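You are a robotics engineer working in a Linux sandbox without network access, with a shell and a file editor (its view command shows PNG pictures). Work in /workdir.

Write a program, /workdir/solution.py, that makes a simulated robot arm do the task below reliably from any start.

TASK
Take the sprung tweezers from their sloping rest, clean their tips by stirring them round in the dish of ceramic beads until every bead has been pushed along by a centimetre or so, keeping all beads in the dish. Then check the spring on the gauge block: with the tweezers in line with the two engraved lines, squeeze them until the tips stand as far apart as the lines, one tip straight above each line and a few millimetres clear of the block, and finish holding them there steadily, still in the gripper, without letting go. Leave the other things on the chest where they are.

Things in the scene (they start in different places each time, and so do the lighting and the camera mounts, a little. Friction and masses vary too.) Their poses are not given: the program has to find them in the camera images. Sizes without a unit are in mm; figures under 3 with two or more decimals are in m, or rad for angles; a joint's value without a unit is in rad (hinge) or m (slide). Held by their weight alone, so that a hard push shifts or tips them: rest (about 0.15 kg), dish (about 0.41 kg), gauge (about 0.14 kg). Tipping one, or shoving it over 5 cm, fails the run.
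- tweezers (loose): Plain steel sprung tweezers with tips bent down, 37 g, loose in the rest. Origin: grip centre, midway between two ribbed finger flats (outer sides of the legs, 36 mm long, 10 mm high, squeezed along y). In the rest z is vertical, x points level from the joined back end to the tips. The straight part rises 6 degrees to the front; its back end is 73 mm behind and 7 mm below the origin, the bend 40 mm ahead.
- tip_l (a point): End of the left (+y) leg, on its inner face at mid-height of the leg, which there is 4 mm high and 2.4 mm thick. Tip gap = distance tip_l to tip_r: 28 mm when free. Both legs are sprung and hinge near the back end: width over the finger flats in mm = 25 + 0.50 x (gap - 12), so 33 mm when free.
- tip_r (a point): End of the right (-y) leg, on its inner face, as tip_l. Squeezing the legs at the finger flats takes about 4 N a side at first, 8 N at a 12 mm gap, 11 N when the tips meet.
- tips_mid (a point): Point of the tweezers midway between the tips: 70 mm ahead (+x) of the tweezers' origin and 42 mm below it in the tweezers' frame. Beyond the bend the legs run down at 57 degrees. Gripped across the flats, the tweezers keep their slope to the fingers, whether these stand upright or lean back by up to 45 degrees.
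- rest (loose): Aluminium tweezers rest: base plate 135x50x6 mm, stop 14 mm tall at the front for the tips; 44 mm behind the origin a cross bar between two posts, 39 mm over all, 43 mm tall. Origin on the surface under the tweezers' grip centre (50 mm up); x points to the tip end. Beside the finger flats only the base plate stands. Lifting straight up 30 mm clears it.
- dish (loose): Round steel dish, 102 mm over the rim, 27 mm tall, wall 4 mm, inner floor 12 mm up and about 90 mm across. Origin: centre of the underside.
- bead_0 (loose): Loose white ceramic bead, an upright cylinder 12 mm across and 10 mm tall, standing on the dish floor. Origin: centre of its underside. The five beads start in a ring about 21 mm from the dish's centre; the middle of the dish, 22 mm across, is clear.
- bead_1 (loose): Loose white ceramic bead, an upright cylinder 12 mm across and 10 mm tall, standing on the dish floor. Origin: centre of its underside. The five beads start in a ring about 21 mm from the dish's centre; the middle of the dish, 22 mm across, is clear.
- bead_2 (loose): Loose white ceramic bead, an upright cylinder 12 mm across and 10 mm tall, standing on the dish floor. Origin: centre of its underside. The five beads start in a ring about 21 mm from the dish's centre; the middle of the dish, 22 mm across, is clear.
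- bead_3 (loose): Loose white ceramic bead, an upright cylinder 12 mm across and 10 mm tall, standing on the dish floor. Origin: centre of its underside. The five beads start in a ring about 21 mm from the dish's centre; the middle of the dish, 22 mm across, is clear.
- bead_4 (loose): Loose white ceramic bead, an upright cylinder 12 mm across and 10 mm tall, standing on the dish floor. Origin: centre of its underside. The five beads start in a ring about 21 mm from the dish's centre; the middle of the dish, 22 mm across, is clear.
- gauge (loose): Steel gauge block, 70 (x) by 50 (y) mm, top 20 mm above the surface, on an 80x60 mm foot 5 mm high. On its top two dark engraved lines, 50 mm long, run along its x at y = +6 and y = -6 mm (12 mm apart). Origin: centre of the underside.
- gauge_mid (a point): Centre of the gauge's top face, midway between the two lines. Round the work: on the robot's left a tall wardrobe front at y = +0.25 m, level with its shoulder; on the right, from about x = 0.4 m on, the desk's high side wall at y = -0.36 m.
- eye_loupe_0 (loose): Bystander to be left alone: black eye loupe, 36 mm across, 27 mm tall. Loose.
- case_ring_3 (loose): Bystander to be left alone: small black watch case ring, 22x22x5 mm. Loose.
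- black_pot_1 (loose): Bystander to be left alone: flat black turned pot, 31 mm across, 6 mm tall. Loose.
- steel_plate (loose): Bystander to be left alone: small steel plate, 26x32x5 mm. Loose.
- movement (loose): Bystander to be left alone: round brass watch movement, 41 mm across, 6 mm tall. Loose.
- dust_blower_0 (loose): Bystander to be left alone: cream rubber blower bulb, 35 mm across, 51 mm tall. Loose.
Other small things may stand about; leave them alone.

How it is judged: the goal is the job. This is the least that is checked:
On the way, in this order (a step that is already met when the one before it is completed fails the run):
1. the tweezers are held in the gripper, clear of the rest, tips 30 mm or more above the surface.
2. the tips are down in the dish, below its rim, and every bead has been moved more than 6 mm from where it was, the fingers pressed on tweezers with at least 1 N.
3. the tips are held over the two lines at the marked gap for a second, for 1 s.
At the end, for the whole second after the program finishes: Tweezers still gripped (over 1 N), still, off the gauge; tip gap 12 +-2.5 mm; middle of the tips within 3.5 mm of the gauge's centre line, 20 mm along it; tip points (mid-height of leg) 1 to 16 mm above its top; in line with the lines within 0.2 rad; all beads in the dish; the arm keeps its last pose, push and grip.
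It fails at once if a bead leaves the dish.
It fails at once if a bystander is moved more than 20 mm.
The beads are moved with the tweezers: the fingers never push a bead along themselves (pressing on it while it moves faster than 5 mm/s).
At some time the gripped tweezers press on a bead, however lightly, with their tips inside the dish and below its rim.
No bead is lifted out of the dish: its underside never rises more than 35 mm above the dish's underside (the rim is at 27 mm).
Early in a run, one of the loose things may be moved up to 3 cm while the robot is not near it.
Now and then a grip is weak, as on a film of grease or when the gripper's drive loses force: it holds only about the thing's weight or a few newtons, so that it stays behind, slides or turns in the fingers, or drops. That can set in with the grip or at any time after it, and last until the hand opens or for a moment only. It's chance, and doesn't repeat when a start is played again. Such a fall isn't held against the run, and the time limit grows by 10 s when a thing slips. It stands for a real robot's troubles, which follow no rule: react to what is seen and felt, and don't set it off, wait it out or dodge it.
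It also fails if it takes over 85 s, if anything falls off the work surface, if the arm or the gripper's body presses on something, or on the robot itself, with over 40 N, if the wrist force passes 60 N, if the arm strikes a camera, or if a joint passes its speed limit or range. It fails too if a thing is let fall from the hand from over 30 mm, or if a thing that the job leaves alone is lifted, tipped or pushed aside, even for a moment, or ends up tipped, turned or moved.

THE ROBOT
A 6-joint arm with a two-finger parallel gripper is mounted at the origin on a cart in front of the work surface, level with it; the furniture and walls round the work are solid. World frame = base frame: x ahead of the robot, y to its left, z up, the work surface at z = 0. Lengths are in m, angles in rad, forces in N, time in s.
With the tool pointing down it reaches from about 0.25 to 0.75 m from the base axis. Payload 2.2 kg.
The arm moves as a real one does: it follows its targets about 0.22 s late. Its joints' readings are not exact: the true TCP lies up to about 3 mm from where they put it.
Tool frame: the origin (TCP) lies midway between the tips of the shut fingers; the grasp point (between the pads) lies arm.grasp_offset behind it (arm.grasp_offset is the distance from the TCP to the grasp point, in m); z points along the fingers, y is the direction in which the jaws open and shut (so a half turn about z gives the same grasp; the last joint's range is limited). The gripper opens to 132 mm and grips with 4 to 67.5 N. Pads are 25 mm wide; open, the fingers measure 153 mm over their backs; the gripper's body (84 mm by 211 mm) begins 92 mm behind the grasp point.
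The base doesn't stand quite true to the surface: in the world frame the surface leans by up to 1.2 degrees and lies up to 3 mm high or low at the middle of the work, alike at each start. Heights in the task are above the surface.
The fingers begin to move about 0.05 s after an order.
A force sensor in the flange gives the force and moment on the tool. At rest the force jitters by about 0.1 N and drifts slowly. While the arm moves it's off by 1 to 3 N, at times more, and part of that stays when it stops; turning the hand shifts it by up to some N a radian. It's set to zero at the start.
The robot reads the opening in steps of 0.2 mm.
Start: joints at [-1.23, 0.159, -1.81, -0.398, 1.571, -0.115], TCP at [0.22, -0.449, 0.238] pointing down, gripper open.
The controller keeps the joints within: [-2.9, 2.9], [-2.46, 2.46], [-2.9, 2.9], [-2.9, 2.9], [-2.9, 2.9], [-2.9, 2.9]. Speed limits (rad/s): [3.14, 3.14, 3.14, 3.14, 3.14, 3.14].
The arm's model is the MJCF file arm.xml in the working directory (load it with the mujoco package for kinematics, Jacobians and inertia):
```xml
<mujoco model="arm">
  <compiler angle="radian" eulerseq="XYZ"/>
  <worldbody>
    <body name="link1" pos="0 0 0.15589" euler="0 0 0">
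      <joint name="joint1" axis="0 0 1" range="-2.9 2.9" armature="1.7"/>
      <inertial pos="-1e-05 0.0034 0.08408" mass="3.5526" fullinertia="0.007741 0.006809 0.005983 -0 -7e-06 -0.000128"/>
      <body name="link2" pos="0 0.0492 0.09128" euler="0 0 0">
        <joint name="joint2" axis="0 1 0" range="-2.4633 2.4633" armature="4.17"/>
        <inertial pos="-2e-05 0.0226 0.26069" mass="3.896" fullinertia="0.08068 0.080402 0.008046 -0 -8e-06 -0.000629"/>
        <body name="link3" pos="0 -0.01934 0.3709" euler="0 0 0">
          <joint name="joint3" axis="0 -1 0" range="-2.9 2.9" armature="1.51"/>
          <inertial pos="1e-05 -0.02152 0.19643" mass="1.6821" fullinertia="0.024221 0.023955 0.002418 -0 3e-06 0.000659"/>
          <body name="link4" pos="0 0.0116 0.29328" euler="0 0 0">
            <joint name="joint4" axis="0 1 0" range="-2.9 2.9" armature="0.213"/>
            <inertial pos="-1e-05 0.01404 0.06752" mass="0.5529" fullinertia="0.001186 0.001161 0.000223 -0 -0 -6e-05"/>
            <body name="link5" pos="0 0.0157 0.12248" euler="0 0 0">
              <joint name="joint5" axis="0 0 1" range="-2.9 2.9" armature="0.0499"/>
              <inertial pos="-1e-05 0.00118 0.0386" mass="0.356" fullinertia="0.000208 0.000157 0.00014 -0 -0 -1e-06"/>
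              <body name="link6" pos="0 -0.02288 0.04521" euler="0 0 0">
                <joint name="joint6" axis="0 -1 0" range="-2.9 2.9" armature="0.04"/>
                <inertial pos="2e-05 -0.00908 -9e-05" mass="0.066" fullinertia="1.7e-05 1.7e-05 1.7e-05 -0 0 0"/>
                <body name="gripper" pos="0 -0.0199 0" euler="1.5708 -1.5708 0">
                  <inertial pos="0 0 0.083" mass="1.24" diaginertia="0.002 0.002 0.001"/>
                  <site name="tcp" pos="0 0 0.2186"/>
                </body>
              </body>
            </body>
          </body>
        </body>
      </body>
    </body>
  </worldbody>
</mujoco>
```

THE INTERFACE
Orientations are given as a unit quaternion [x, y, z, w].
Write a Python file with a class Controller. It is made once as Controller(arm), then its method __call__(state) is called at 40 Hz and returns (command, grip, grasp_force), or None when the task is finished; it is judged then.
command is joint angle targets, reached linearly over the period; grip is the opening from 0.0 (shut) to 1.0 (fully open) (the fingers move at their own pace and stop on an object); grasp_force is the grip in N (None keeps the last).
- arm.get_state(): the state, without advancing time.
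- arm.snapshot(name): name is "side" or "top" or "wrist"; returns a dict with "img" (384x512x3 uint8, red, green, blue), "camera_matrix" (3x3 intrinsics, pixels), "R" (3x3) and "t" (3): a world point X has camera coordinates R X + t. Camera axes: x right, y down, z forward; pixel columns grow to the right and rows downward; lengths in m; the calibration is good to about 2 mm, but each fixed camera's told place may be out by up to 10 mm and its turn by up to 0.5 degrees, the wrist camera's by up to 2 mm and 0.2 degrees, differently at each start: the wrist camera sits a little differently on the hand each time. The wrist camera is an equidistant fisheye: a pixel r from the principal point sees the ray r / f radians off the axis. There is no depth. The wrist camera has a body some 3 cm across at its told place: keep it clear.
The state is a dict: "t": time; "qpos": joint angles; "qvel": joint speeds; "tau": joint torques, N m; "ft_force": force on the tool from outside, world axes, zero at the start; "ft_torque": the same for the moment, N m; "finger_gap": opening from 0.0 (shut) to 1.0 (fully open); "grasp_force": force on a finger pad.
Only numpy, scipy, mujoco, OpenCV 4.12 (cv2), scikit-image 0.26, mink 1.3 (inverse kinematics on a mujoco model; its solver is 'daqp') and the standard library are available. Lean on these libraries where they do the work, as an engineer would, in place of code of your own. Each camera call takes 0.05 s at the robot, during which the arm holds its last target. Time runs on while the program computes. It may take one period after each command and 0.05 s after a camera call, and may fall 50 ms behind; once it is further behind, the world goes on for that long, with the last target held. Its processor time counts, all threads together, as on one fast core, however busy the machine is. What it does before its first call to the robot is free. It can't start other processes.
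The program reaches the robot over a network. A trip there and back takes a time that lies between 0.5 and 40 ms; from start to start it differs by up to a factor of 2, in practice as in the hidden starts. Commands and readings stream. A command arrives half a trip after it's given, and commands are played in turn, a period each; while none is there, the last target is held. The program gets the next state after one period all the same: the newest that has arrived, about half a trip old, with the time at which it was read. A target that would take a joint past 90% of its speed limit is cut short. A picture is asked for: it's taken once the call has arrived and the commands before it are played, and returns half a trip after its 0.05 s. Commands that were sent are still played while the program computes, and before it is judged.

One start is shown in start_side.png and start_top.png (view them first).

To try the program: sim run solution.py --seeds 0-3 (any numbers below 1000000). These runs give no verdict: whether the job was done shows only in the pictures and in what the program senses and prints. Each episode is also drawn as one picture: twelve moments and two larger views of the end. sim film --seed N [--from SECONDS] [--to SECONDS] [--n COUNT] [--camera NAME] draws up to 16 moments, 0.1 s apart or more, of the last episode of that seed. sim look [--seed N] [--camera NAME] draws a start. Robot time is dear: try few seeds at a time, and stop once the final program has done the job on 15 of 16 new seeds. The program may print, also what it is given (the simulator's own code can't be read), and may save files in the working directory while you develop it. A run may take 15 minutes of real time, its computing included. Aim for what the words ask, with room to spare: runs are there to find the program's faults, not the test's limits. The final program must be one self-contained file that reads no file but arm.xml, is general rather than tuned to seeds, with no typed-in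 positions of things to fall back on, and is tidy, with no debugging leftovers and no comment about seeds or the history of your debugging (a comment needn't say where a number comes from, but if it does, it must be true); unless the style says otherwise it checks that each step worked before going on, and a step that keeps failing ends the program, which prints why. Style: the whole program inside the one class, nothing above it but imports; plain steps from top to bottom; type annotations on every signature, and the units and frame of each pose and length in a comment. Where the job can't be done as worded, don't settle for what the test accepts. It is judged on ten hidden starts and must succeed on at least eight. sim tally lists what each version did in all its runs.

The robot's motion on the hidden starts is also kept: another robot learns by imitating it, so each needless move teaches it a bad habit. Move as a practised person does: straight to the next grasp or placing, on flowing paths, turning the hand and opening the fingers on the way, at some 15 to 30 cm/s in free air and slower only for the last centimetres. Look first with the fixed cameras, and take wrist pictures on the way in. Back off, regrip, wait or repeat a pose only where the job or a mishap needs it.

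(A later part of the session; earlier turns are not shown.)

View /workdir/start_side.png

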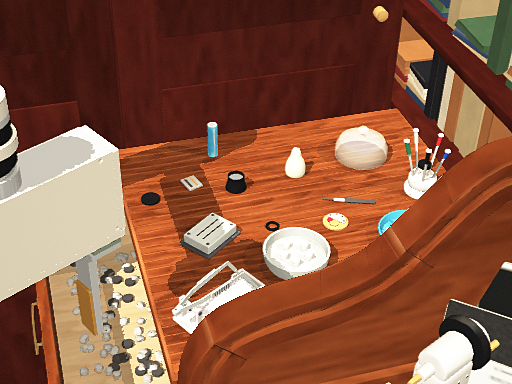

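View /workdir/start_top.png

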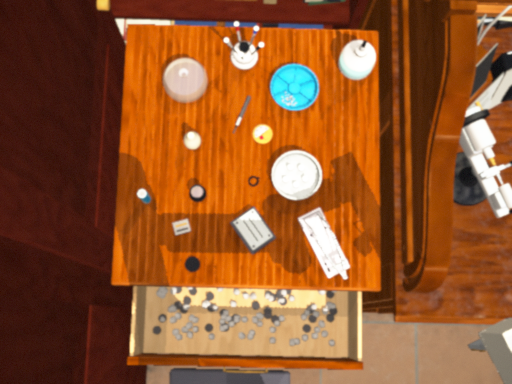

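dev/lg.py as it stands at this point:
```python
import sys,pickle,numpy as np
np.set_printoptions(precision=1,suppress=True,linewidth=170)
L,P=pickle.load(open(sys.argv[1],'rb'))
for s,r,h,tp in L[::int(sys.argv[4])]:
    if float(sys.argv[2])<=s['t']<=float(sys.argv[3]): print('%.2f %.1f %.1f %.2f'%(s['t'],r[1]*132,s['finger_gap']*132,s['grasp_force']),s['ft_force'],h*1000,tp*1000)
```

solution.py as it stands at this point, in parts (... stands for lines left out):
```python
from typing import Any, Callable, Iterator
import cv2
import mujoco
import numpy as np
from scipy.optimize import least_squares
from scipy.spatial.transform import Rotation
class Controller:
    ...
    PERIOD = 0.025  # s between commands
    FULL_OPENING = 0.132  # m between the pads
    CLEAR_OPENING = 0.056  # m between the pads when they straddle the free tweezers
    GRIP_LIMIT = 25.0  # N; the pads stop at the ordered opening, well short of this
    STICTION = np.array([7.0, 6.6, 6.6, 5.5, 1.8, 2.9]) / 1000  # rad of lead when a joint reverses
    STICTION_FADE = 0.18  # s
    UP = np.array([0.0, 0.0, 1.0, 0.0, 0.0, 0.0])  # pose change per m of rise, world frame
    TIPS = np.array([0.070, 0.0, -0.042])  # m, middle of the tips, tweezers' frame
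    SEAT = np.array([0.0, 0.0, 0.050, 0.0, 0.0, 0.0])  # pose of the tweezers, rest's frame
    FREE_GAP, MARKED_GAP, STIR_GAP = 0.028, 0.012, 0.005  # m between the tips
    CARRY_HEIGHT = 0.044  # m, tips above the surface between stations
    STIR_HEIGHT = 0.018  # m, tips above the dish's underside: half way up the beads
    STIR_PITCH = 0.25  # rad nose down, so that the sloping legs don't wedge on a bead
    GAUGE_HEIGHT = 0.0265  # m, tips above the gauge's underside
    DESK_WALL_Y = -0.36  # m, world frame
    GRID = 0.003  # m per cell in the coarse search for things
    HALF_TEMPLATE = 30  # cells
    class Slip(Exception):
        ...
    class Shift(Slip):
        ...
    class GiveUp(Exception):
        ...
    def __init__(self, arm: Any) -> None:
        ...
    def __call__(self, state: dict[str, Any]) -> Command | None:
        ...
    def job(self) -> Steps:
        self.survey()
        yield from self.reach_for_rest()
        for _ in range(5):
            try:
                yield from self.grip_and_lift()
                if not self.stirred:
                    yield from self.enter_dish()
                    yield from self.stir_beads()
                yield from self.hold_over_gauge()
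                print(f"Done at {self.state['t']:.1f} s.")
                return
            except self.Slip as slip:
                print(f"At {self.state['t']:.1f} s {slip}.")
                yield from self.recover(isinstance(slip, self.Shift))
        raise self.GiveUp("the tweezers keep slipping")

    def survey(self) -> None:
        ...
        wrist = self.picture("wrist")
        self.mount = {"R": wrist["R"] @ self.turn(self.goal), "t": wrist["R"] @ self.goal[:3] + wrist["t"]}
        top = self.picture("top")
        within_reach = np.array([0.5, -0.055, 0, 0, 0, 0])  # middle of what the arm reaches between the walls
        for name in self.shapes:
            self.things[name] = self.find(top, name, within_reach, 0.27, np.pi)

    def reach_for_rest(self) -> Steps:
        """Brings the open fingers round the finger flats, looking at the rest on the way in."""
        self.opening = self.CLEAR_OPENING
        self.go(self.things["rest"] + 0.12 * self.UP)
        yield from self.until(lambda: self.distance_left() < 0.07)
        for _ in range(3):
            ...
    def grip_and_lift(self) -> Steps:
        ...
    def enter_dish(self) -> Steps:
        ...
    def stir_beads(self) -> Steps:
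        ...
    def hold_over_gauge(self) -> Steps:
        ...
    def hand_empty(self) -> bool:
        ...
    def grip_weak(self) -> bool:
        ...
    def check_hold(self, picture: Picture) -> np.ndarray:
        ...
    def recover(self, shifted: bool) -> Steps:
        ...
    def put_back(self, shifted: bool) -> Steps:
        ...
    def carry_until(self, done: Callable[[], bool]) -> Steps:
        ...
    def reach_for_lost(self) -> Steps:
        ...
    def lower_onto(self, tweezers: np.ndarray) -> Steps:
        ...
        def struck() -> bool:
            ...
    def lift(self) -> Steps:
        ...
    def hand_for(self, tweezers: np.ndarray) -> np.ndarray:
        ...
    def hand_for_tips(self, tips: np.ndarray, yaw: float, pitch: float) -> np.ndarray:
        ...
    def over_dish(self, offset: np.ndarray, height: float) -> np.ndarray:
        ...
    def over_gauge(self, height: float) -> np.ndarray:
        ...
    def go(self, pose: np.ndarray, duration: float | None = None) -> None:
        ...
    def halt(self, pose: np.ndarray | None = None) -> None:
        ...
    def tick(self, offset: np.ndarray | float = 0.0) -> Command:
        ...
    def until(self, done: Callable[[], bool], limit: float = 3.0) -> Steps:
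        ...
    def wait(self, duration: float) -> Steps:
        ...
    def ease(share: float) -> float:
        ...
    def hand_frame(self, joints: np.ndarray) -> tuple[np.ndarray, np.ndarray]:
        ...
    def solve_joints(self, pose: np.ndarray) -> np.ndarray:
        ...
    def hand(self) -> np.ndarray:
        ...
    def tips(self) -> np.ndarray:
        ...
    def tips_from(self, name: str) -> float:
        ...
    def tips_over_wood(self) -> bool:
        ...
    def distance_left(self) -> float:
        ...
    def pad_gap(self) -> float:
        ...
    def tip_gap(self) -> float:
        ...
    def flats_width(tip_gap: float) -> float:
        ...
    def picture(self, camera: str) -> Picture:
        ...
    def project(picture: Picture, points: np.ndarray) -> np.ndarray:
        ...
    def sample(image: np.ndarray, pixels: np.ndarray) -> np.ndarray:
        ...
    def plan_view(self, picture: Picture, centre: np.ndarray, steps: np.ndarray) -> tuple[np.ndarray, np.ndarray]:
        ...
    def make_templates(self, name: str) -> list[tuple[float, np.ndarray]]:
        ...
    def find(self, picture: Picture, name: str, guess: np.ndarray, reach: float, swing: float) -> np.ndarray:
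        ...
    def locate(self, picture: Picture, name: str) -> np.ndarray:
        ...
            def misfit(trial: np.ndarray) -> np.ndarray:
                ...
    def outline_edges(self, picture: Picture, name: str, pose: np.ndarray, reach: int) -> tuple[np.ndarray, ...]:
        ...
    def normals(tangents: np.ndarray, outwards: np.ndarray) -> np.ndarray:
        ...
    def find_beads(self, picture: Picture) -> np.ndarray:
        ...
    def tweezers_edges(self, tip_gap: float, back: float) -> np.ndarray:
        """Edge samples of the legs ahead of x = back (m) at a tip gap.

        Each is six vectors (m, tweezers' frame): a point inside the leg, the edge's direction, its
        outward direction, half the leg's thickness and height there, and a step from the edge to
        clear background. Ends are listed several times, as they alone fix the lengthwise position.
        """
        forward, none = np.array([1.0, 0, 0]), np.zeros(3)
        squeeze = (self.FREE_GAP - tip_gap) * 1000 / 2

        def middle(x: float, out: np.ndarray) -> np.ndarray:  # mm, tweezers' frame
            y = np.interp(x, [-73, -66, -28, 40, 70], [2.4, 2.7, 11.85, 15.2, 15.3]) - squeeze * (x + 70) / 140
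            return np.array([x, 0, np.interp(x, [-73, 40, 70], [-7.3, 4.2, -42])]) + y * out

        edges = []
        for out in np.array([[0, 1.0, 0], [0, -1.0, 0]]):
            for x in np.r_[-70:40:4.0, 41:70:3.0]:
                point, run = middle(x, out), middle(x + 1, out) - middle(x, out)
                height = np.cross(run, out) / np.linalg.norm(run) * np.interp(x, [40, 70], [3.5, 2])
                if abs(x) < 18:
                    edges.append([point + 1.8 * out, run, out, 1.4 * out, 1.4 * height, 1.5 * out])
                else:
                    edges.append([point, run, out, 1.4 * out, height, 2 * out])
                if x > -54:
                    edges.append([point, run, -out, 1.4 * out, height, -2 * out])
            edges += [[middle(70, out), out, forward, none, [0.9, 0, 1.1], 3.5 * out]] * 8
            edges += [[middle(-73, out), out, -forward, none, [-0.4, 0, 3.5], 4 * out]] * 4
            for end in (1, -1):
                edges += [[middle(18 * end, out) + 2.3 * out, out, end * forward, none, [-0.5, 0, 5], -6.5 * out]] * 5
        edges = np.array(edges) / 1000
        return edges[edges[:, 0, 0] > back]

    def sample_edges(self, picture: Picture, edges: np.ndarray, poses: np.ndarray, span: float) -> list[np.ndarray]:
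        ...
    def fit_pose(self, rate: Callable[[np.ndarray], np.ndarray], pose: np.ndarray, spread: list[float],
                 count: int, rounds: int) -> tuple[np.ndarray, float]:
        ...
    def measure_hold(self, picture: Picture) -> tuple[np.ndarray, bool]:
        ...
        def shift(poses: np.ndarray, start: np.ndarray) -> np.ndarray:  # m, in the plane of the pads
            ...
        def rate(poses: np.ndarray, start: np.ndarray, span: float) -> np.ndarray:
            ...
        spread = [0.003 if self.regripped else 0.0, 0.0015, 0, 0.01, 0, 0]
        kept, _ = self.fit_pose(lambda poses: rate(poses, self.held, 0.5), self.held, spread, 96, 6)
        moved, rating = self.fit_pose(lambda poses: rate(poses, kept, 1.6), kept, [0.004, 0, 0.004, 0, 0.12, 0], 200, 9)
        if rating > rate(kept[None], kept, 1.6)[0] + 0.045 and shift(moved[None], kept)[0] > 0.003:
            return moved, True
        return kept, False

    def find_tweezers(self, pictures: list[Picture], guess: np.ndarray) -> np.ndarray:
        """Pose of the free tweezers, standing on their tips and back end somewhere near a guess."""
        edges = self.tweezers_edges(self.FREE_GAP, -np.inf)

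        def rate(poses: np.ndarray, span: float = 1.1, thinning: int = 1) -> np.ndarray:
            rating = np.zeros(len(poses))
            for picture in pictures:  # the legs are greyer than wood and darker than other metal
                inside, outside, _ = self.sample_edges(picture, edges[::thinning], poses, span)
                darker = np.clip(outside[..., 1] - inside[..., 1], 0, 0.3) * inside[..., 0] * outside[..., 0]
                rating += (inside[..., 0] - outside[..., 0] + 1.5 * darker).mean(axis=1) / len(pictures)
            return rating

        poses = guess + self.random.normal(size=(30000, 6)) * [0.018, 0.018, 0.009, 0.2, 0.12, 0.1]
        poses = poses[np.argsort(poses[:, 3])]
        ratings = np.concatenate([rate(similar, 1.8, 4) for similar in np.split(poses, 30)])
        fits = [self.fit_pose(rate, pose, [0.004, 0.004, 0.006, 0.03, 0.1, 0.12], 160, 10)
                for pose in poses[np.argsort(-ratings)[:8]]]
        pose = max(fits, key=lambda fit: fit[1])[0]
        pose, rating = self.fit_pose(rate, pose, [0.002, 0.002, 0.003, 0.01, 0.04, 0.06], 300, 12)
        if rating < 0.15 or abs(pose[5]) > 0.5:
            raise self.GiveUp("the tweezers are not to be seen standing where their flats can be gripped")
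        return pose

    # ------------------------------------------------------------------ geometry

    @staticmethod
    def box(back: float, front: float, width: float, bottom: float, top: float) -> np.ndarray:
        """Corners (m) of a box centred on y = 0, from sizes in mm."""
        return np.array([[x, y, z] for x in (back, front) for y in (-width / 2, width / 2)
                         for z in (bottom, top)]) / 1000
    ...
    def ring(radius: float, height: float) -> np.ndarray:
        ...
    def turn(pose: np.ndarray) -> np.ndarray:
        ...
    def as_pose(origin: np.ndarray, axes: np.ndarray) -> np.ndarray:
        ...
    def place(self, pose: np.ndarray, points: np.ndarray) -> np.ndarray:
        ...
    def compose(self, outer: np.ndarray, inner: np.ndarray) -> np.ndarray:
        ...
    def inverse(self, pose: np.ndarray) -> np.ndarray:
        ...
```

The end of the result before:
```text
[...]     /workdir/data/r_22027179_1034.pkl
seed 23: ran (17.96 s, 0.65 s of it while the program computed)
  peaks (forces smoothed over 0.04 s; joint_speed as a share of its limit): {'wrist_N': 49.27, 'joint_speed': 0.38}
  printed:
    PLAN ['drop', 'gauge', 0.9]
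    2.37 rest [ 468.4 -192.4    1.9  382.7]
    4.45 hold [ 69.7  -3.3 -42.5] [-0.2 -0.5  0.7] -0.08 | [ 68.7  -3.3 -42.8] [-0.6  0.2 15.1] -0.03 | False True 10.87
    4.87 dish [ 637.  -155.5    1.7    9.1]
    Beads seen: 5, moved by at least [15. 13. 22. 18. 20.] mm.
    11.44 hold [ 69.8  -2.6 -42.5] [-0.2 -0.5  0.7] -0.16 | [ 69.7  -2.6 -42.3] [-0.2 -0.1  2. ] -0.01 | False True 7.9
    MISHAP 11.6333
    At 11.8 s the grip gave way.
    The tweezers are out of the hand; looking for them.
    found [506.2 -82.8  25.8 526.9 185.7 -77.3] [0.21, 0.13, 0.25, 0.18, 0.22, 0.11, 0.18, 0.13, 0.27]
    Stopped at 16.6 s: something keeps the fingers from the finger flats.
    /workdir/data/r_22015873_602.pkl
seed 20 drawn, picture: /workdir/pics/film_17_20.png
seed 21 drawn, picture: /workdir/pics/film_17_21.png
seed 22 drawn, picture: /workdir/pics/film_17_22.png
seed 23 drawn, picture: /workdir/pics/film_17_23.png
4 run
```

```bash
cd /workdir; cat > dev/ls.py <<'E'
import sys,pickle,cv2,numpy as np
rows=[]
for f in sys.argv[1:]:
    L,P=pickle.load(open(f,'rb'));r=[cv2.resize(p['img'][30:310,110:400],None,fx=2.4,fy=2.4,interpolation=cv2.INTER_CUBIC) for p in P if p['who']=='reach_for_lost'][:2]
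    rows.append(np.vstack(r))
cv2.imwrite('pics/m.png',np.hstack(rows)[...,::-1])
E
python dev/ls.py data/r_22011123* data/r_22027179* data/r_22015873*; python dev/lg.py data/r_22015873* 11.5 17 4;python dev/lg.py data/r_22027179* 3.5 5 1; sim film --seed 22 --from 3.8 --to 11 --n 16
```

View /workdir/pics/m.png

```text
11.56 24.7 24.9 7.90 [-9.2  2.5 -0.3] [ 514.4 -133.1   95.1  503.4  124.     3. ] [ 571.6 -104.4   44.3]
11.66 24.7 24.9 7.90 [-8.5  4.5 -1. ] [ 498.6 -123.1   93.3  509.2   99.7    3.4] [556.7 -93.5  44. ]
11.76 24.7 29.6 4.81 [-7.5  3.1  0.9] [ 486.5 -113.8   92.4  515.6   73.1    0.5] [545.6 -83.3  44.9]
11.86 24.7 24.7 0.00 [-8.4  3.7  1.2] [ 472.5 -103.9   90.5  522.4   49.4    0.5] [532.3 -72.4  44.5]
11.96 24.7 24.7 0.00 [-10.    4.6  -0.2] [461.6 -96.5  89.  527.4  33.6   1.3] [521.9 -64.3  44.1]
12.06 24.7 24.7 0.00 [-8.9  5.5 -0.8] [457.2 -92.7  89.2 530.6  24.1   0.9] [517.8 -60.2  45. ]
12.16 24.7 24.7 0.00 [-9.7  4.9 -1.3] [456.3 -90.2  91.4 534.   17.6  -0.8] [517.  -57.4  47.6]
12.26 24.7 24.7 0.00 [-9.5  5.1  0.6] [456.6 -88.7  96.6 536.9  11.5  -5.1] [517.6 -55.7  53.3]
12.36 56.0 37.0 0.00 [-9.5  4.7 -0.2] [453.3 -86.5 101.8 539.   14.9   0. ] [514.  -53.3  58.2]
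12.46 56.0 50.3 0.00 [-9.7  4.3  0.6] [451.4 -85.2 108.7 540.2  16.9   2.9] [511.9 -51.9  65. ]
12.56 56.0 55.3 0.00 [-8.6  4.8  0.2] [451.2 -84.7 116.2 540.4  14.7   1.3] [511.8 -51.3  72.6]
12.66 56.0 55.9 0.00 [-8.9  3.7  0.1] [451.  -83.8 121.9 535.2   9.7  -2.5] [512.  -50.8  78.7]
12.76 56.0 56.1 0.00 [-8.5  4.   1.6] [448.8 -81.9 125.  528.    4.9  -4.7] [510.3 -49.3  82.2]
12.86 56.0 56.1 0.00 [-8.8  4.2 -0.3] [442.1 -78.4 124.1 520.    7.3   1.4] [503.6 -46.1  81.1]
12.96 56.0 56.1 0.00 [-9.3  4.5 -0.1] [437.9 -75.9 124.1 513.3   5.5   2.4] [499.7 -43.9  81.1]
13.14 56.0 56.1 0.00 [-9.1  5.2 -0.3] [435.4 -74.1 124.8 507.2   1.4   0.7] [497.6 -42.5  82.2]
13.24 56.0 56.1 0.00 [-8.9  4.9 -0.2] [435.2 -73.9 124.9 506.2   0.8   0.5] [497.4 -42.4  82.3]
13.34 56.0 56.1 0.00 [-8.6  4.8  0.3] [435.2 -73.9 124.9 506.2   0.7   0.6] [497.4 -42.3  82.3]
13.44 56.0 56.1 0.00 [-9.7  5.7 -0.4] [436.3 -76.1 125.3 507.   -0.5  -0.5] [498.5 -44.5  82.8]
13.54 56.0 56.1 0.00 [-8.1  5.   0.3] [440.1 -82.2 125.6 507.   -1.1  -1.1] [502.4 -50.6  83.1]
13.64 56.0 56.1 0.00 [-8.3  4.6 -1.7] [444.9 -90.8 125.4 506.1  -0.5  -0.5] [507.2 -59.3  82.9]
13.74 56.0 56.1 0.00 [-9.1  5.6 -0.6] [ 450.  -100.4  125.1  504.9   -0.2   -0.2] [512.3 -68.9  82.6]
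13.84 56.0 56.1 0.00 [-8.3  4.7 -0.6] [ 454.2 -108.5  125.   503.9   -0.1   -0.1] [516.5 -77.1  82.4]
13.94 56.0 56.1 0.00 [-8.4  4.6  0.1] [ 456.7 -113.6  124.8  503.5    0.1    0.1] [519.1 -82.2  82.3]
14.78 56.0 56.1 0.00 [-9.5  5.7  0.2] [ 459.  -117.4  125.   505.     0.     0.1] [521.3 -85.9  82.4]
14.88 56.0 56.1 0.00 [-9.1  5.  -0.1] [ 459.  -117.4  125.   505.     0.     0.1] [521.3 -85.9  82.4]
14.97 56.0 56.1 0.00 [-9.3  4.1 -0.2] [ 459.2 -117.5  124.5  504.7    1.3    0. ] [521.5 -86.1  81.9]
15.07 56.0 56.1 0.00 [-9.7  4.5  0.5] [ 460.9 -116.3  122.2  503.4   10.1   -3.3] [522.9 -85.2  79. ]
15.18 56.0 56.1 0.00 [-10.9   4.2   0.1] [ 466.  -112.8  117.3  505.2   26.   -11.7] [527.6 -82.3  73. ]
15.28 56.0 56.1 0.00 [-10.8   3.9  -0.6] [ 473.4 -107.   108.7  508.9   52.6  -21.2] [533.9 -77.2  62.6]
15.38 56.0 56.1 0.00 [-10.7   4.9   0.7] [ 483.2 -100.3   98.5  512.8   83.2  -35.5] [542.7 -71.5  50.5]
15.47 56.0 56.1 0.00 [-10.5   4.3  -0.1] [492.7 -92.8  87.4 517.3 116.7 -48.3] [550.9 -65.1  37.2]
15.57 56.0 56.1 0.00 [-9.1  5.6 -0.6] [500.9 -86.2  77.7 521.5 145.  -59.7] [558.  -59.3  25.8]
15.68 56.0 56.1 0.00 [-10.2   5.6  -1.3] [506.3 -81.4  71.  524.4 164.9 -67.9] [562.6 -55.2  17.8]
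15.78 56.0 56.1 0.00 [-9.2  5.  -0.6] [508.9 -78.6  67.4 526.1 176.2 -72.7] [564.8 -52.8  13.6]
15.88 56.0 56.1 0.00 [-9.5  5.  -0.3] [509.3 -78.   65.3 526.1 181.9 -74.7] [564.9 -52.4  11.1]
15.97 56.0 56.1 0.00 [-10.    5.5  -0.9] [508.7 -78.5  62.1 526.1 186.3 -74.2] [564.2 -53.    7.7]
16.07 56.0 56.1 0.00 [-9.3  4.2  0.4] [511.2 -79.3  58.  525.2 181.9 -79.6] [567.  -53.9   3.9]
16.18 56.0 56.1 0.00 [-8.2  4.7 -1.3] [510.3 -79.3  49.1 526.  182.7 -79.6] [566.  -53.9  -5.1]
16.27 56.0 56.1 1.53 [-8.4  4.5  1.1] [509.  -79.7  39.7 528.4 183.9 -79.3] [564.6 -54.2 -14.5]
16.38 56.0 56.1 22.67 [-19.4   9.   43.4] [511.9 -81.3  36.8 528.5 174.9 -87.5] [568.1 -55.8 -16.9]
16.48 56.0 56.1 23.40 [-20.1   8.6  45.3] [514.  -82.   36.9 528.  169.3 -92.8] [570.6 -56.6 -16.4]
16.57 56.0 56.1 13.52 [-9.6  6.4 26. ] [513.8 -81.9  37.1 527.8 169.7 -92.4] [570.4 -56.5 -16.1]
3.52 21.5 24.2 8.53 [3.3 0.1 1.1] [ 457.4 -203.3   49.7  601.7   -0.4   -0.8] [ 515.2 -163.7    7.8]
3.54 21.5 23.2 9.41 [ 3.1 -0.2  1.6] [ 457.5 -203.3   49.7  601.7   -0.4   -0.9] [ 515.2 -163.7    7.8]
3.57 21.5 22.6 10.10 [ 3.  -0.4  1.5] [ 457.5 -203.4   49.7  601.6   -0.5   -1. ] [ 515.2 -163.8    7.7]
3.59 21.5 22.2 10.49 [3.2 0.  1.7] [ 457.5 -203.4   49.7  601.6   -0.5   -1.1] [ 515.2 -163.8    7.2]
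3.62 21.5 22.0 10.70 [ 3.  -0.   1.9] [ 457.5 -203.4   49.7  601.5   -0.5   -1.1] [ 515.2 -163.8    7.2]
3.64 21.5 22.0 10.83 [ 3.  -0.1  2.4] [ 457.5 -203.4   49.7  601.5   -0.5   -1.2] [ 515.3 -163.8    7.2]
3.67 21.5 21.8 10.91 [ 3.  -0.3  2.3] [ 457.5 -203.4   49.7  601.5   -0.6   -1.2] [ 515.3 -163.8    7.2]
3.69 21.5 21.8 10.95 [3.  0.  2.2] [ 457.5 -203.4   49.7  601.5   -0.6   -1.2] [ 515.3 -163.8    7.2]
3.72 21.5 21.8 10.97 [ 3.4 -0.1  2.2] [ 457.5 -203.4   49.7  601.5   -0.6   -1.2] [ 515.3 -163.8    7.2]
3.74 21.5 21.8 10.96 [ 3.1 -0.2  2.6] [ 457.5 -203.4   49.7  601.5   -0.6   -1.2] [ 515.3 -163.8    7.2]
3.77 21.5 21.8 10.99 [3.2 0.2 2.1] [ 457.5 -203.4   49.7  601.4   -0.6   -1.2] [ 515.3 -163.8    7.2]
3.79 21.5 21.8 11.00 [3.  0.2 2.2] [ 457.5 -203.4   49.7  601.4   -0.6   -1.2] [ 515.3 -163.8    7.1]
3.82 21.5 21.8 10.90 [ 3.4 -0.   1.7] [ 457.5 -203.4   49.7  601.4   -0.5   -1.1] [ 515.2 -163.8    7.2]
3.84 21.5 21.8 10.76 [ 3.  -0.7  0.3] [ 457.3 -203.2   49.7  601.4   -0.1   -0.2] [ 515.  -163.6    7.2]
3.87 21.5 21.8 10.78 [ 3.3 -0.3 -0.3] [ 456.7 -202.9   49.9  601.4    0.8    1.7] [ 514.4 -163.3    7.3]
3.89 21.5 21.8 10.80 [ 3.4  0.2 -1.4] [ 456.1 -202.5   50.3  601.4    1.8    3.8] [ 513.6 -162.9    7.6]
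3.92 21.5 21.8 10.80 [ 3.2  0.6 -1.4] [ 455.6 -202.2   51.1  601.4    2.6    5.6] [ 513.  -162.5    8.4]
3.94 21.5 21.8 10.80 [ 3.2  0.4 -1.6] [ 455.3 -202.1   52.5  601.4    3.     6.5] [ 512.7 -162.3    9.8]
3.97 21.5 21.8 10.80 [ 3.7  0.8 -0.4] [ 455.4 -202.1   54.5  601.5    3.     6.5] [ 512.8 -162.3   11.7]
3.99 21.5 21.8 10.80 [ 3.6  0.6 -0.1] [ 455.6 -202.2   56.8  601.5    2.8    5.9] [ 513.  -162.5   14.1]
4.02 21.5 21.8 10.80 [ 3.8  0.2 -0.4] [ 456.  -202.5   59.6  601.4    2.3    4.9] [ 513.5 -162.8   16.8]
4.04 21.5 22.8 9.42 [ 4.1  0.4 -0.2] [ 456.4 -202.7   62.5  601.5    1.7    3.6] [ 513.9 -163.    19.8]
4.07 21.5 26.5 6.69 [4.7 0.2 0.6] [ 456.7 -202.9   65.3  601.3    1.2    2.6] [ 514.2 -163.2   22.7]
4.17 21.5 21.5 0.00 [ 3.  -1.2  0.6] [ 456.7 -202.6   76.3  598.2    1.9    0.9] [ 514.4 -163.1   33.6]
4.20 21.5 21.5 0.00 [ 2.6 -0.5  0.4] [ 456.7 -202.2   78.4  597.8    2.8    0.7] [ 514.3 -162.8   35.6]
4.22 21.5 21.5 0.00 [ 2.7 -1.2  0.5] [ 456.7 -201.7   80.2  597.8    3.6    0.4] [ 514.3 -162.3   37.3]
4.25 21.5 21.5 0.00 [ 3.3 -0.6 -0.1] [ 456.7 -201.2   81.7  597.9    4.3    0.1] [ 514.3 -161.8   38.9]
4.28 21.5 21.5 0.00 [ 3.5 -0.2  0.1] [ 456.8 -200.7   83.1  598.1    4.9   -0.1] [ 514.4 -161.3   40.2]
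4.30 21.5 21.5 0.00 [ 3.1 -0.1  0.2] [ 456.9 -200.2   84.2  598.4    5.4   -0.3] [ 514.4 -160.9   41.3]
4.33 21.5 21.5 0.00 [ 3.5 -0.3 -0.3] [ 457.  -199.8   85.1  598.7    5.9   -0.4] [ 514.5 -160.4   42.1]
4.35 21.5 21.5 0.00 [ 3.9 -0.8  0.2] [ 457.  -199.4   85.8  598.9    6.5   -0.4] [ 514.5 -160.1   42.8]
4.38 21.5 21.5 0.00 [ 3.5 -0.7  0.3] [ 457.  -199.1   86.4  599.1    6.9   -0.2] [ 514.5 -159.7   43.4]
4.40 21.5 21.5 0.00 [ 3.  -0.2 -0.3] [ 457.  -198.8   87.   599.2    7.4    0.1] [ 514.4 -159.4   43.9]
4.42 21.5 21.5 0.00 [ 2.9 -0.2 -0.4] [ 456.9 -198.6   87.5  599.3    7.8    0.4] [ 514.3 -159.2   44.4]
4.45 21.5 21.5 0.00 [ 2.9  0.2 -0.6] [ 456.8 -198.4   88.   599.4    8.2    0.8] [ 514.2 -159.    44.9]
4.47 21.5 21.5 0.00 [ 2.9  0.4 -0.5] [ 456.7 -198.2   88.7  599.4    8.6    1.1] [ 514.1 -158.8   45.5]
4.50 21.5 21.5 0.00 [ 3.   0.  -0.8] [ 456.7 -198.    89.4  599.4    8.9    1.5] [ 514.  -158.6   46.3]
4.53 21.5 21.5 0.00 [ 3.3  0.7 -0.4] [ 456.6 -197.9   90.4  599.4    9.1    1.7] [ 514.  -158.5   47.2]
4.55 21.5 21.5 0.00 [ 3.6  0.2 -0.6] [ 456.6 -197.9   91.5  599.4    9.3    1.9] [ 513.9 -158.5   48.3]
4.58 21.5 21.5 0.00 [ 2.8 -0.3 -1.3] [ 456.6 -197.8   92.8  599.4    9.4    2. ] [ 513.9 -158.4   49.6]
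4.60 21.5 21.5 0.00 [ 3.4 -0.1 -0.5] [ 456.6 -197.8   94.3  599.4    9.5    2. ] [ 513.9 -158.4   51.1]
4.62 56.0 21.5 0.00 [ 3.2  0.5 -0.5] [ 456.7 -197.8   96.   599.4    9.5    1.9] [ 514.  -158.4   52.8]
4.65 56.0 37.0 0.00 [3.5 0.3 0. ] [ 456.7 -197.9   97.8  599.3    9.4    1.7] [ 514.  -158.5   54.6]
4.67 56.0 37.0 0.00 [ 3.2  0.4 -0.3] [ 456.8 -197.9   99.8  599.3    9.3    1.4] [ 514.1 -158.5   56.6]
4.70 56.0 37.0 0.00 [ 4.  -0.9 -0.4] [ 456.9 -197.9  101.9  599.2    9.2    1.1] [ 514.2 -158.6   58.7]
4.72 56.0 38.0 0.00 [ 3.7  0.4 -0.1] [ 457.  -198.   104.   599.2    9.1    0.8] [ 514.3 -158.6   60.8]
4.75 56.0 41.5 0.00 [2.8 0.3 0.1] [ 457.1 -198.1  106.2  599.2    8.9    0.4] [ 514.4 -158.7   63. ]
4.78 56.0 46.6 0.00 [ 3.1  0.2 -0.1] [ 457.1 -198.1  108.3  599.2    8.7    0. ] [ 514.5 -158.8   65.2]
4.80 56.0 50.3 0.00 [3.4 0.5 0.7] [ 457.2 -198.1  110.4  599.2    8.5   -0.3] [ 514.6 -158.8   67.3]
4.83 56.0 52.8 0.00 [3.2 0.1 0.9] [ 457.1 -198.1  112.4  599.2    8.4   -0.5] [ 514.5 -158.7   69.2]
4.85 56.0 54.0 0.00 [4.  0.3 1. ] [ 456.7 -197.8  114.   599.2    8.5   -0.4] [ 514.1 -158.5   70.9]
4.88 56.0 54.9 0.00 [3.3 0.7 0.6] [ 456.1 -197.5  115.5  599.2    8.7    0. ] [ 513.5 -158.2   72.3]
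4.90 56.0 55.3 0.00 [ 3.1  0.5 -0.8] [ 455.7 -197.3  117.   599.2    8.6   -0.1] [ 513.1 -158.    73.8]
4.92 56.0 55.7 0.00 [ 3.2  0.6 -0.7] [ 455.5 -197.2  118.6  599.2    8.1   -1.3] [ 513.  -157.9   75.5]
4.95 56.0 55.7 0.00 [ 3.7 -0.3 -0.4] [ 455.6 -197.2  120.4  599.9    7.    -3.4] [ 513.1 -157.9   77.3]
4.97 56.0 55.9 0.00 [4.7 0.1 0.9] [ 455.4 -197.1  122.1  600.9    5.9   -5.7] [ 513.  -157.8   79.1]
5.00 56.0 55.9 0.00 [ 5.1 -0.7  1.1] [ 454.8 -196.8  123.4  601.9    5.1   -7.4] [ 512.4 -157.5   80.5]
picture: /workdir/pics/part_0_22.png
```

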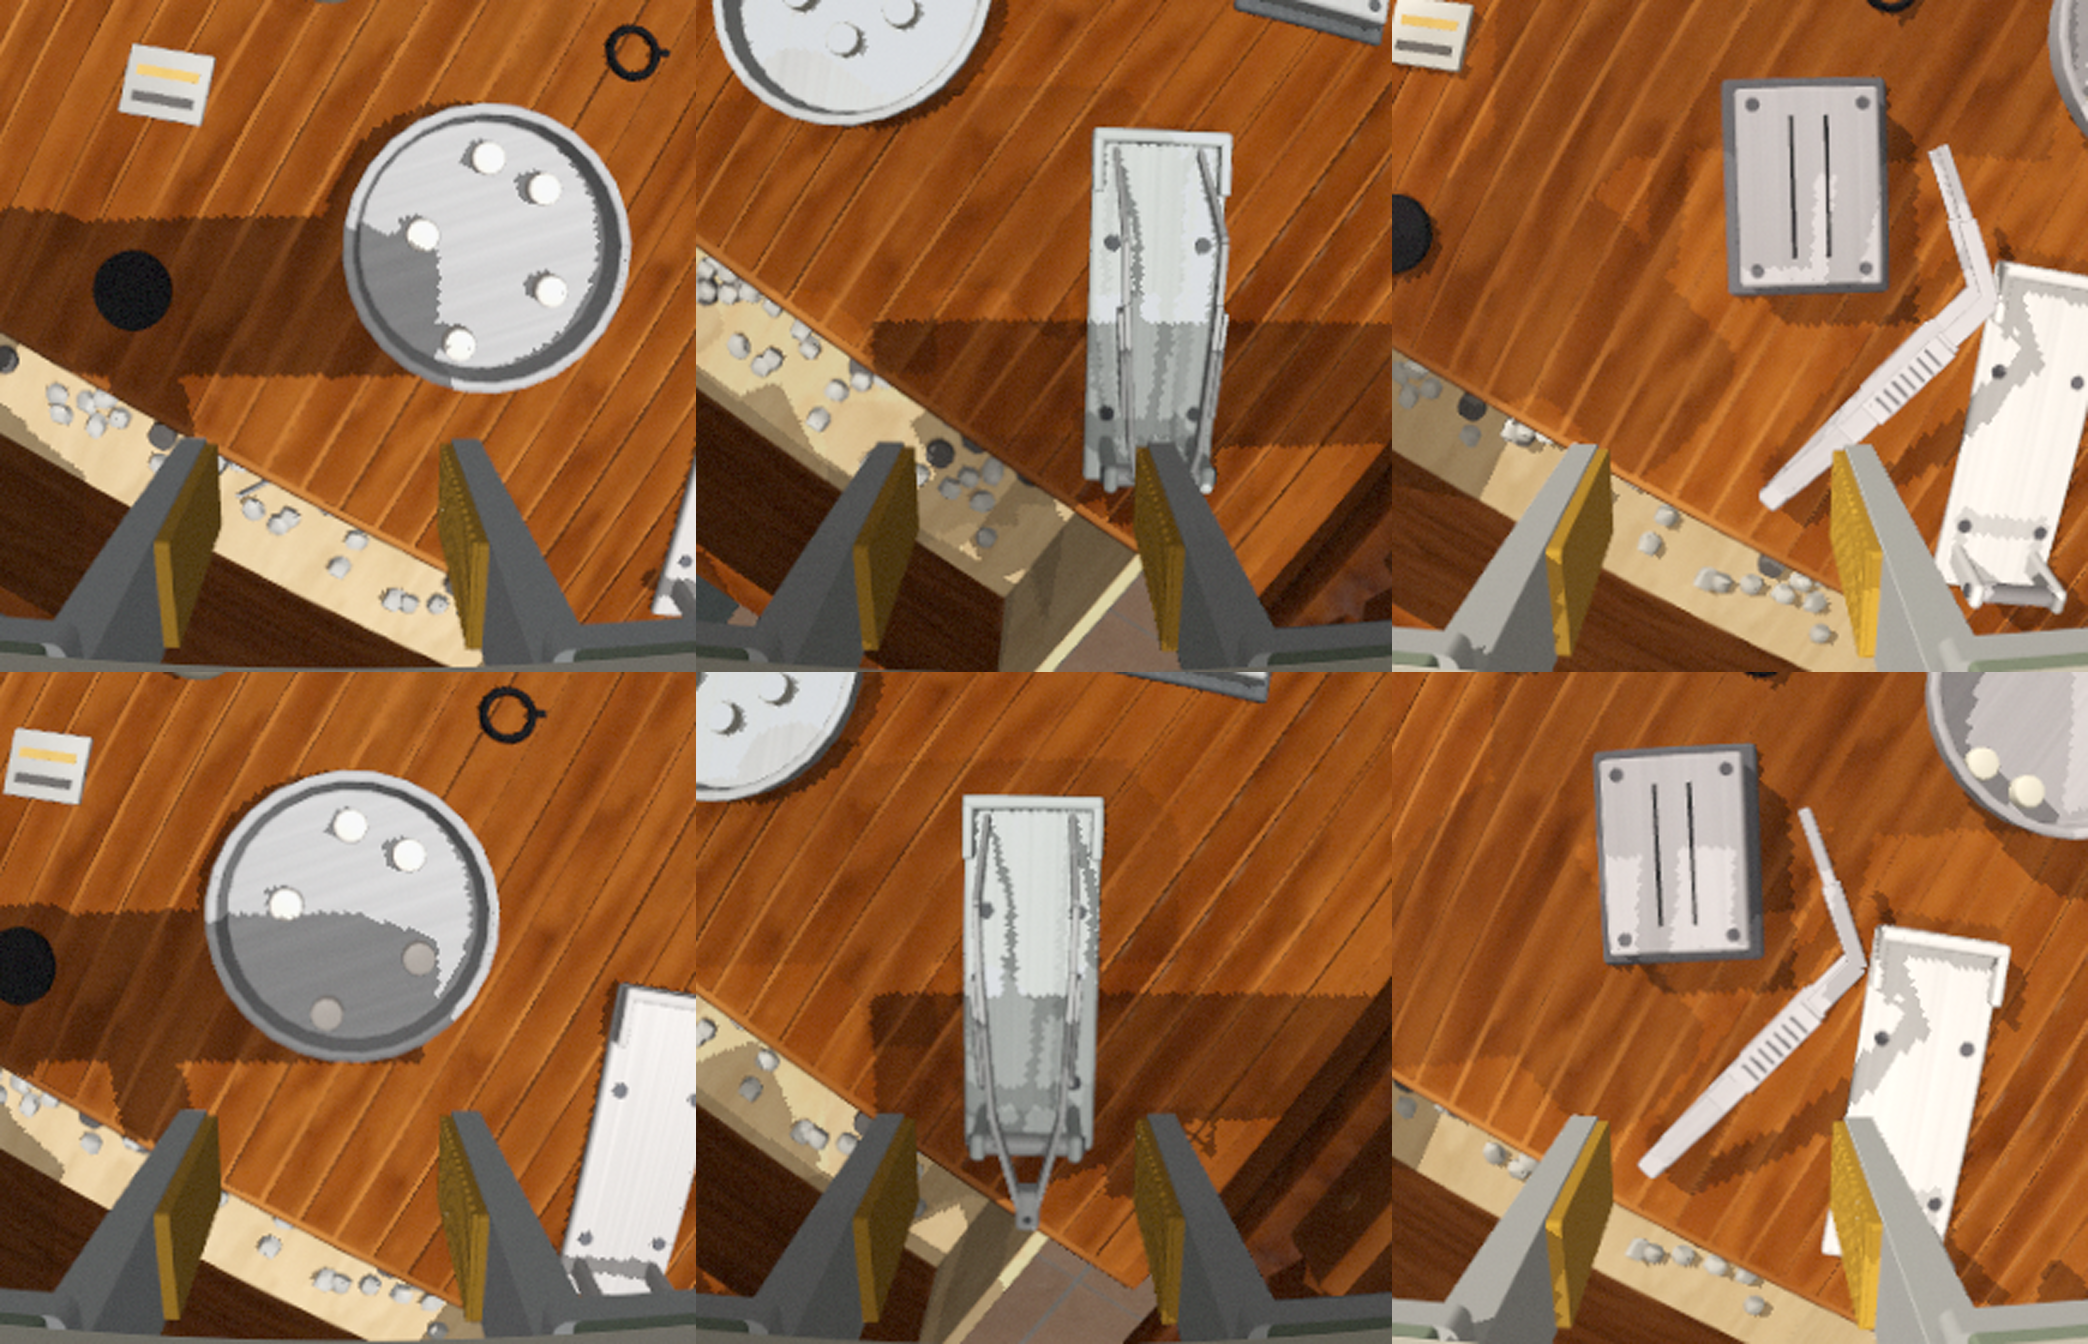

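```bash
cd /workdir; python - <<'E'
s=open('solution.py').read()
def rep(a,b):
    global s
    assert s.count(a)==1,a
    s=s.replace(a,b)
def between(a,b,new):
    global s
    i=s.index(a);j=s.index(b,i);s=s[:i]+new+s[j:]
rep("""                if x > -54:
                    edges.append([point, run, -out, 1.4 * out, height, -2 * out])
""","""                joined = x < -54  # the legs have no inner edge there
                edges.append(edges[-1] if joined else [point, run, -out, 1.4 * out, height, -2 * out])
""")
rep("-6.5 * out]] * 5","-6.5 * out]] * 6")
rep("Edge samples of the legs ahead of x = back (m) at a tip gap.","Edge samples of the legs ahead of x = back (m) at a tip gap, in pairs that face each other.")
between("    def find_tweezers(","    # ------------------------------------------------------------------ geometry",'''    def rate_free(self, pictures: list[Picture], edges: np.ndarray, poses: np.ndarray, span: float = 1.1) -> np.ndarray:
        """How clearly, up to 1, pictures show the free tweezers at each of some similar poses."""
        rating = np.zeros(len(poses))
        for picture in pictures:  # on both its edges a leg is greyer than wood or darker than other metal
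            inside, outside, _ = self.sample_edges(picture, edges, poses, span)
            darker = np.clip(outside[..., 1] - inside[..., 1], 0, 0.2) * inside[..., 0] * outside[..., 0]
            contrast = inside[..., 0] - outside[..., 0] + 2.5 * darker
            rating += np.minimum(contrast[:, ::2], contrast[:, 1::2]).mean(axis=1)
        return rating / len(pictures)

    def find_seated(self, picture: Picture) -> tuple[np.ndarray, float]:
        """Pose and rating of the tweezers, taken to lie on the rest's plate and cross bar."""
        edges = self.tweezers_edges(self.FREE_GAP, -np.inf)
        seat = self.compose(self.things["rest"], self.SEAT)
        return self.fit_pose(lambda poses: self.rate_free([picture], edges, poses), seat,
                             [0.005, 0.005, 0, 0.025, 0, 0], 400, 8)

    def find_standing(self, pictures: list[Picture], guess: np.ndarray) -> tuple[np.ndarray, float]:
        """Pose and rating of the tweezers, standing on their tips and back end somewhere near a guess."""
        edges = self.tweezers_edges(self.FREE_GAP, -np.inf)
        few_edges = edges[np.arange(len(edges)) % 6 < 2]

        def rate(poses: np.ndarray) -> np.ndarray:
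            return self.rate_free(pictures, edges, poses)

        poses = guess + self.random.normal(size=(40000, 6)) * [0.018, 0.018, 0.009, 0.2, 0.12, 0.1]
        poses = poses[np.argsort(poses[:, 3])]
        ratings = np.concatenate([self.rate_free(pictures[-1:], few_edges, similar, 2.0)
                                  for similar in np.split(poses, 40)])
        fits = [self.fit_pose(rate, pose, [0.004, 0.004, 0.008, 0.03, 0.1, 0.12], 200, 10)
                for pose in poses[np.argsort(-ratings)[:10]]]
        pose = max(fits, key=lambda fit: fit[1])[0]
        return self.fit_pose(rate, pose, [0.002, 0.002, 0.003, 0.01, 0.04, 0.06], 300, 12)

''')
open('solution.py','w').write(s)
E
cat > dev/ts.py <<'E'
import sys,pickle,cv2,numpy as np,types,glob,time
sys.path.insert(0,'.');import solution
np.set_printoptions(precision=1,suppress=True,linewidth=200)
c=solution.Controller(types.SimpleNamespace(grasp_offset=.0115))
for f in sys.argv[1:]:
    L,P=pickle.load(open(f,'rb'));p=[p for p in P if p['who']=='reach_for_rest'][-1];c.things=dict(p['things']);r=c.locate(p,'rest')
    t=time.process_time();a,b=c.find_seated(p);print(f,'seated',c.compose(c.inverse(r),a)[:4]*1000,round(b,2),round(time.process_time()-t,3))
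    ps=[p for p in P if p['who']=='reach_for_lost'][:2]
    if ps:
        a,b=c.find_seated(ps[1]);print('   lost seated',c.compose(c.inverse(r),a)[:4]*1000,round(b,2))
        last=ps[0]['things']['tweezers'];a,b=c.find_standing(ps,np.r_[last[:2],.036,last[3],-.15,0]);print('   standing',a*1000,round(b,2))
E
OMP_NUM_THREADS=1 python dev/ts.py data/r_*
```

```text
data/r_21777389_537.pkl seated [-1.4  0.2 50.  -2.1] 0.34 0.042
data/r_21778741_711.pkl seated [-1.1  0.1 50.   2.7] 0.37 0.04
data/r_21783160_905.pkl seated [-0.6  0.2 50.  -1.4] 0.44 0.04
data/r_21786021_815.pkl seated [ 2.2 -0.1 50.   7.5] 0.21 0.041
data/r_22011123_382.pkl seated [-0.8  0.3 50.   0.9] 0.4 0.037
   lost seated [ 6.  -0.4 50.  -1.6] 0.1
   standing [ 483.   -50.1   40.9  553.3 -123.8 -104.5] 0.16
data/r_22015873_602.pkl seated [-0.1  0.4 50.  -1.1] 0.3 0.041
   lost seated [ 5.9 -4.2 50.   6.8] 0.08
   standing [ 489.4  -90.7   26.   532.5 -188.7  -98.1] 0.15
data/r_22019962_858.pkl seated [-0.2  0.2 50.   0.1] 0.3 0.038
data/r_22027179_1034.pkl seated [-0.9  0.2 50.  -3.8] 0.33 0.038
   lost seated [-0.4  0.3 50.   7.6] 0.38
   standing [ 456.7 -202.9   48.4  610.5    6.5   -4.2] 0.3
```

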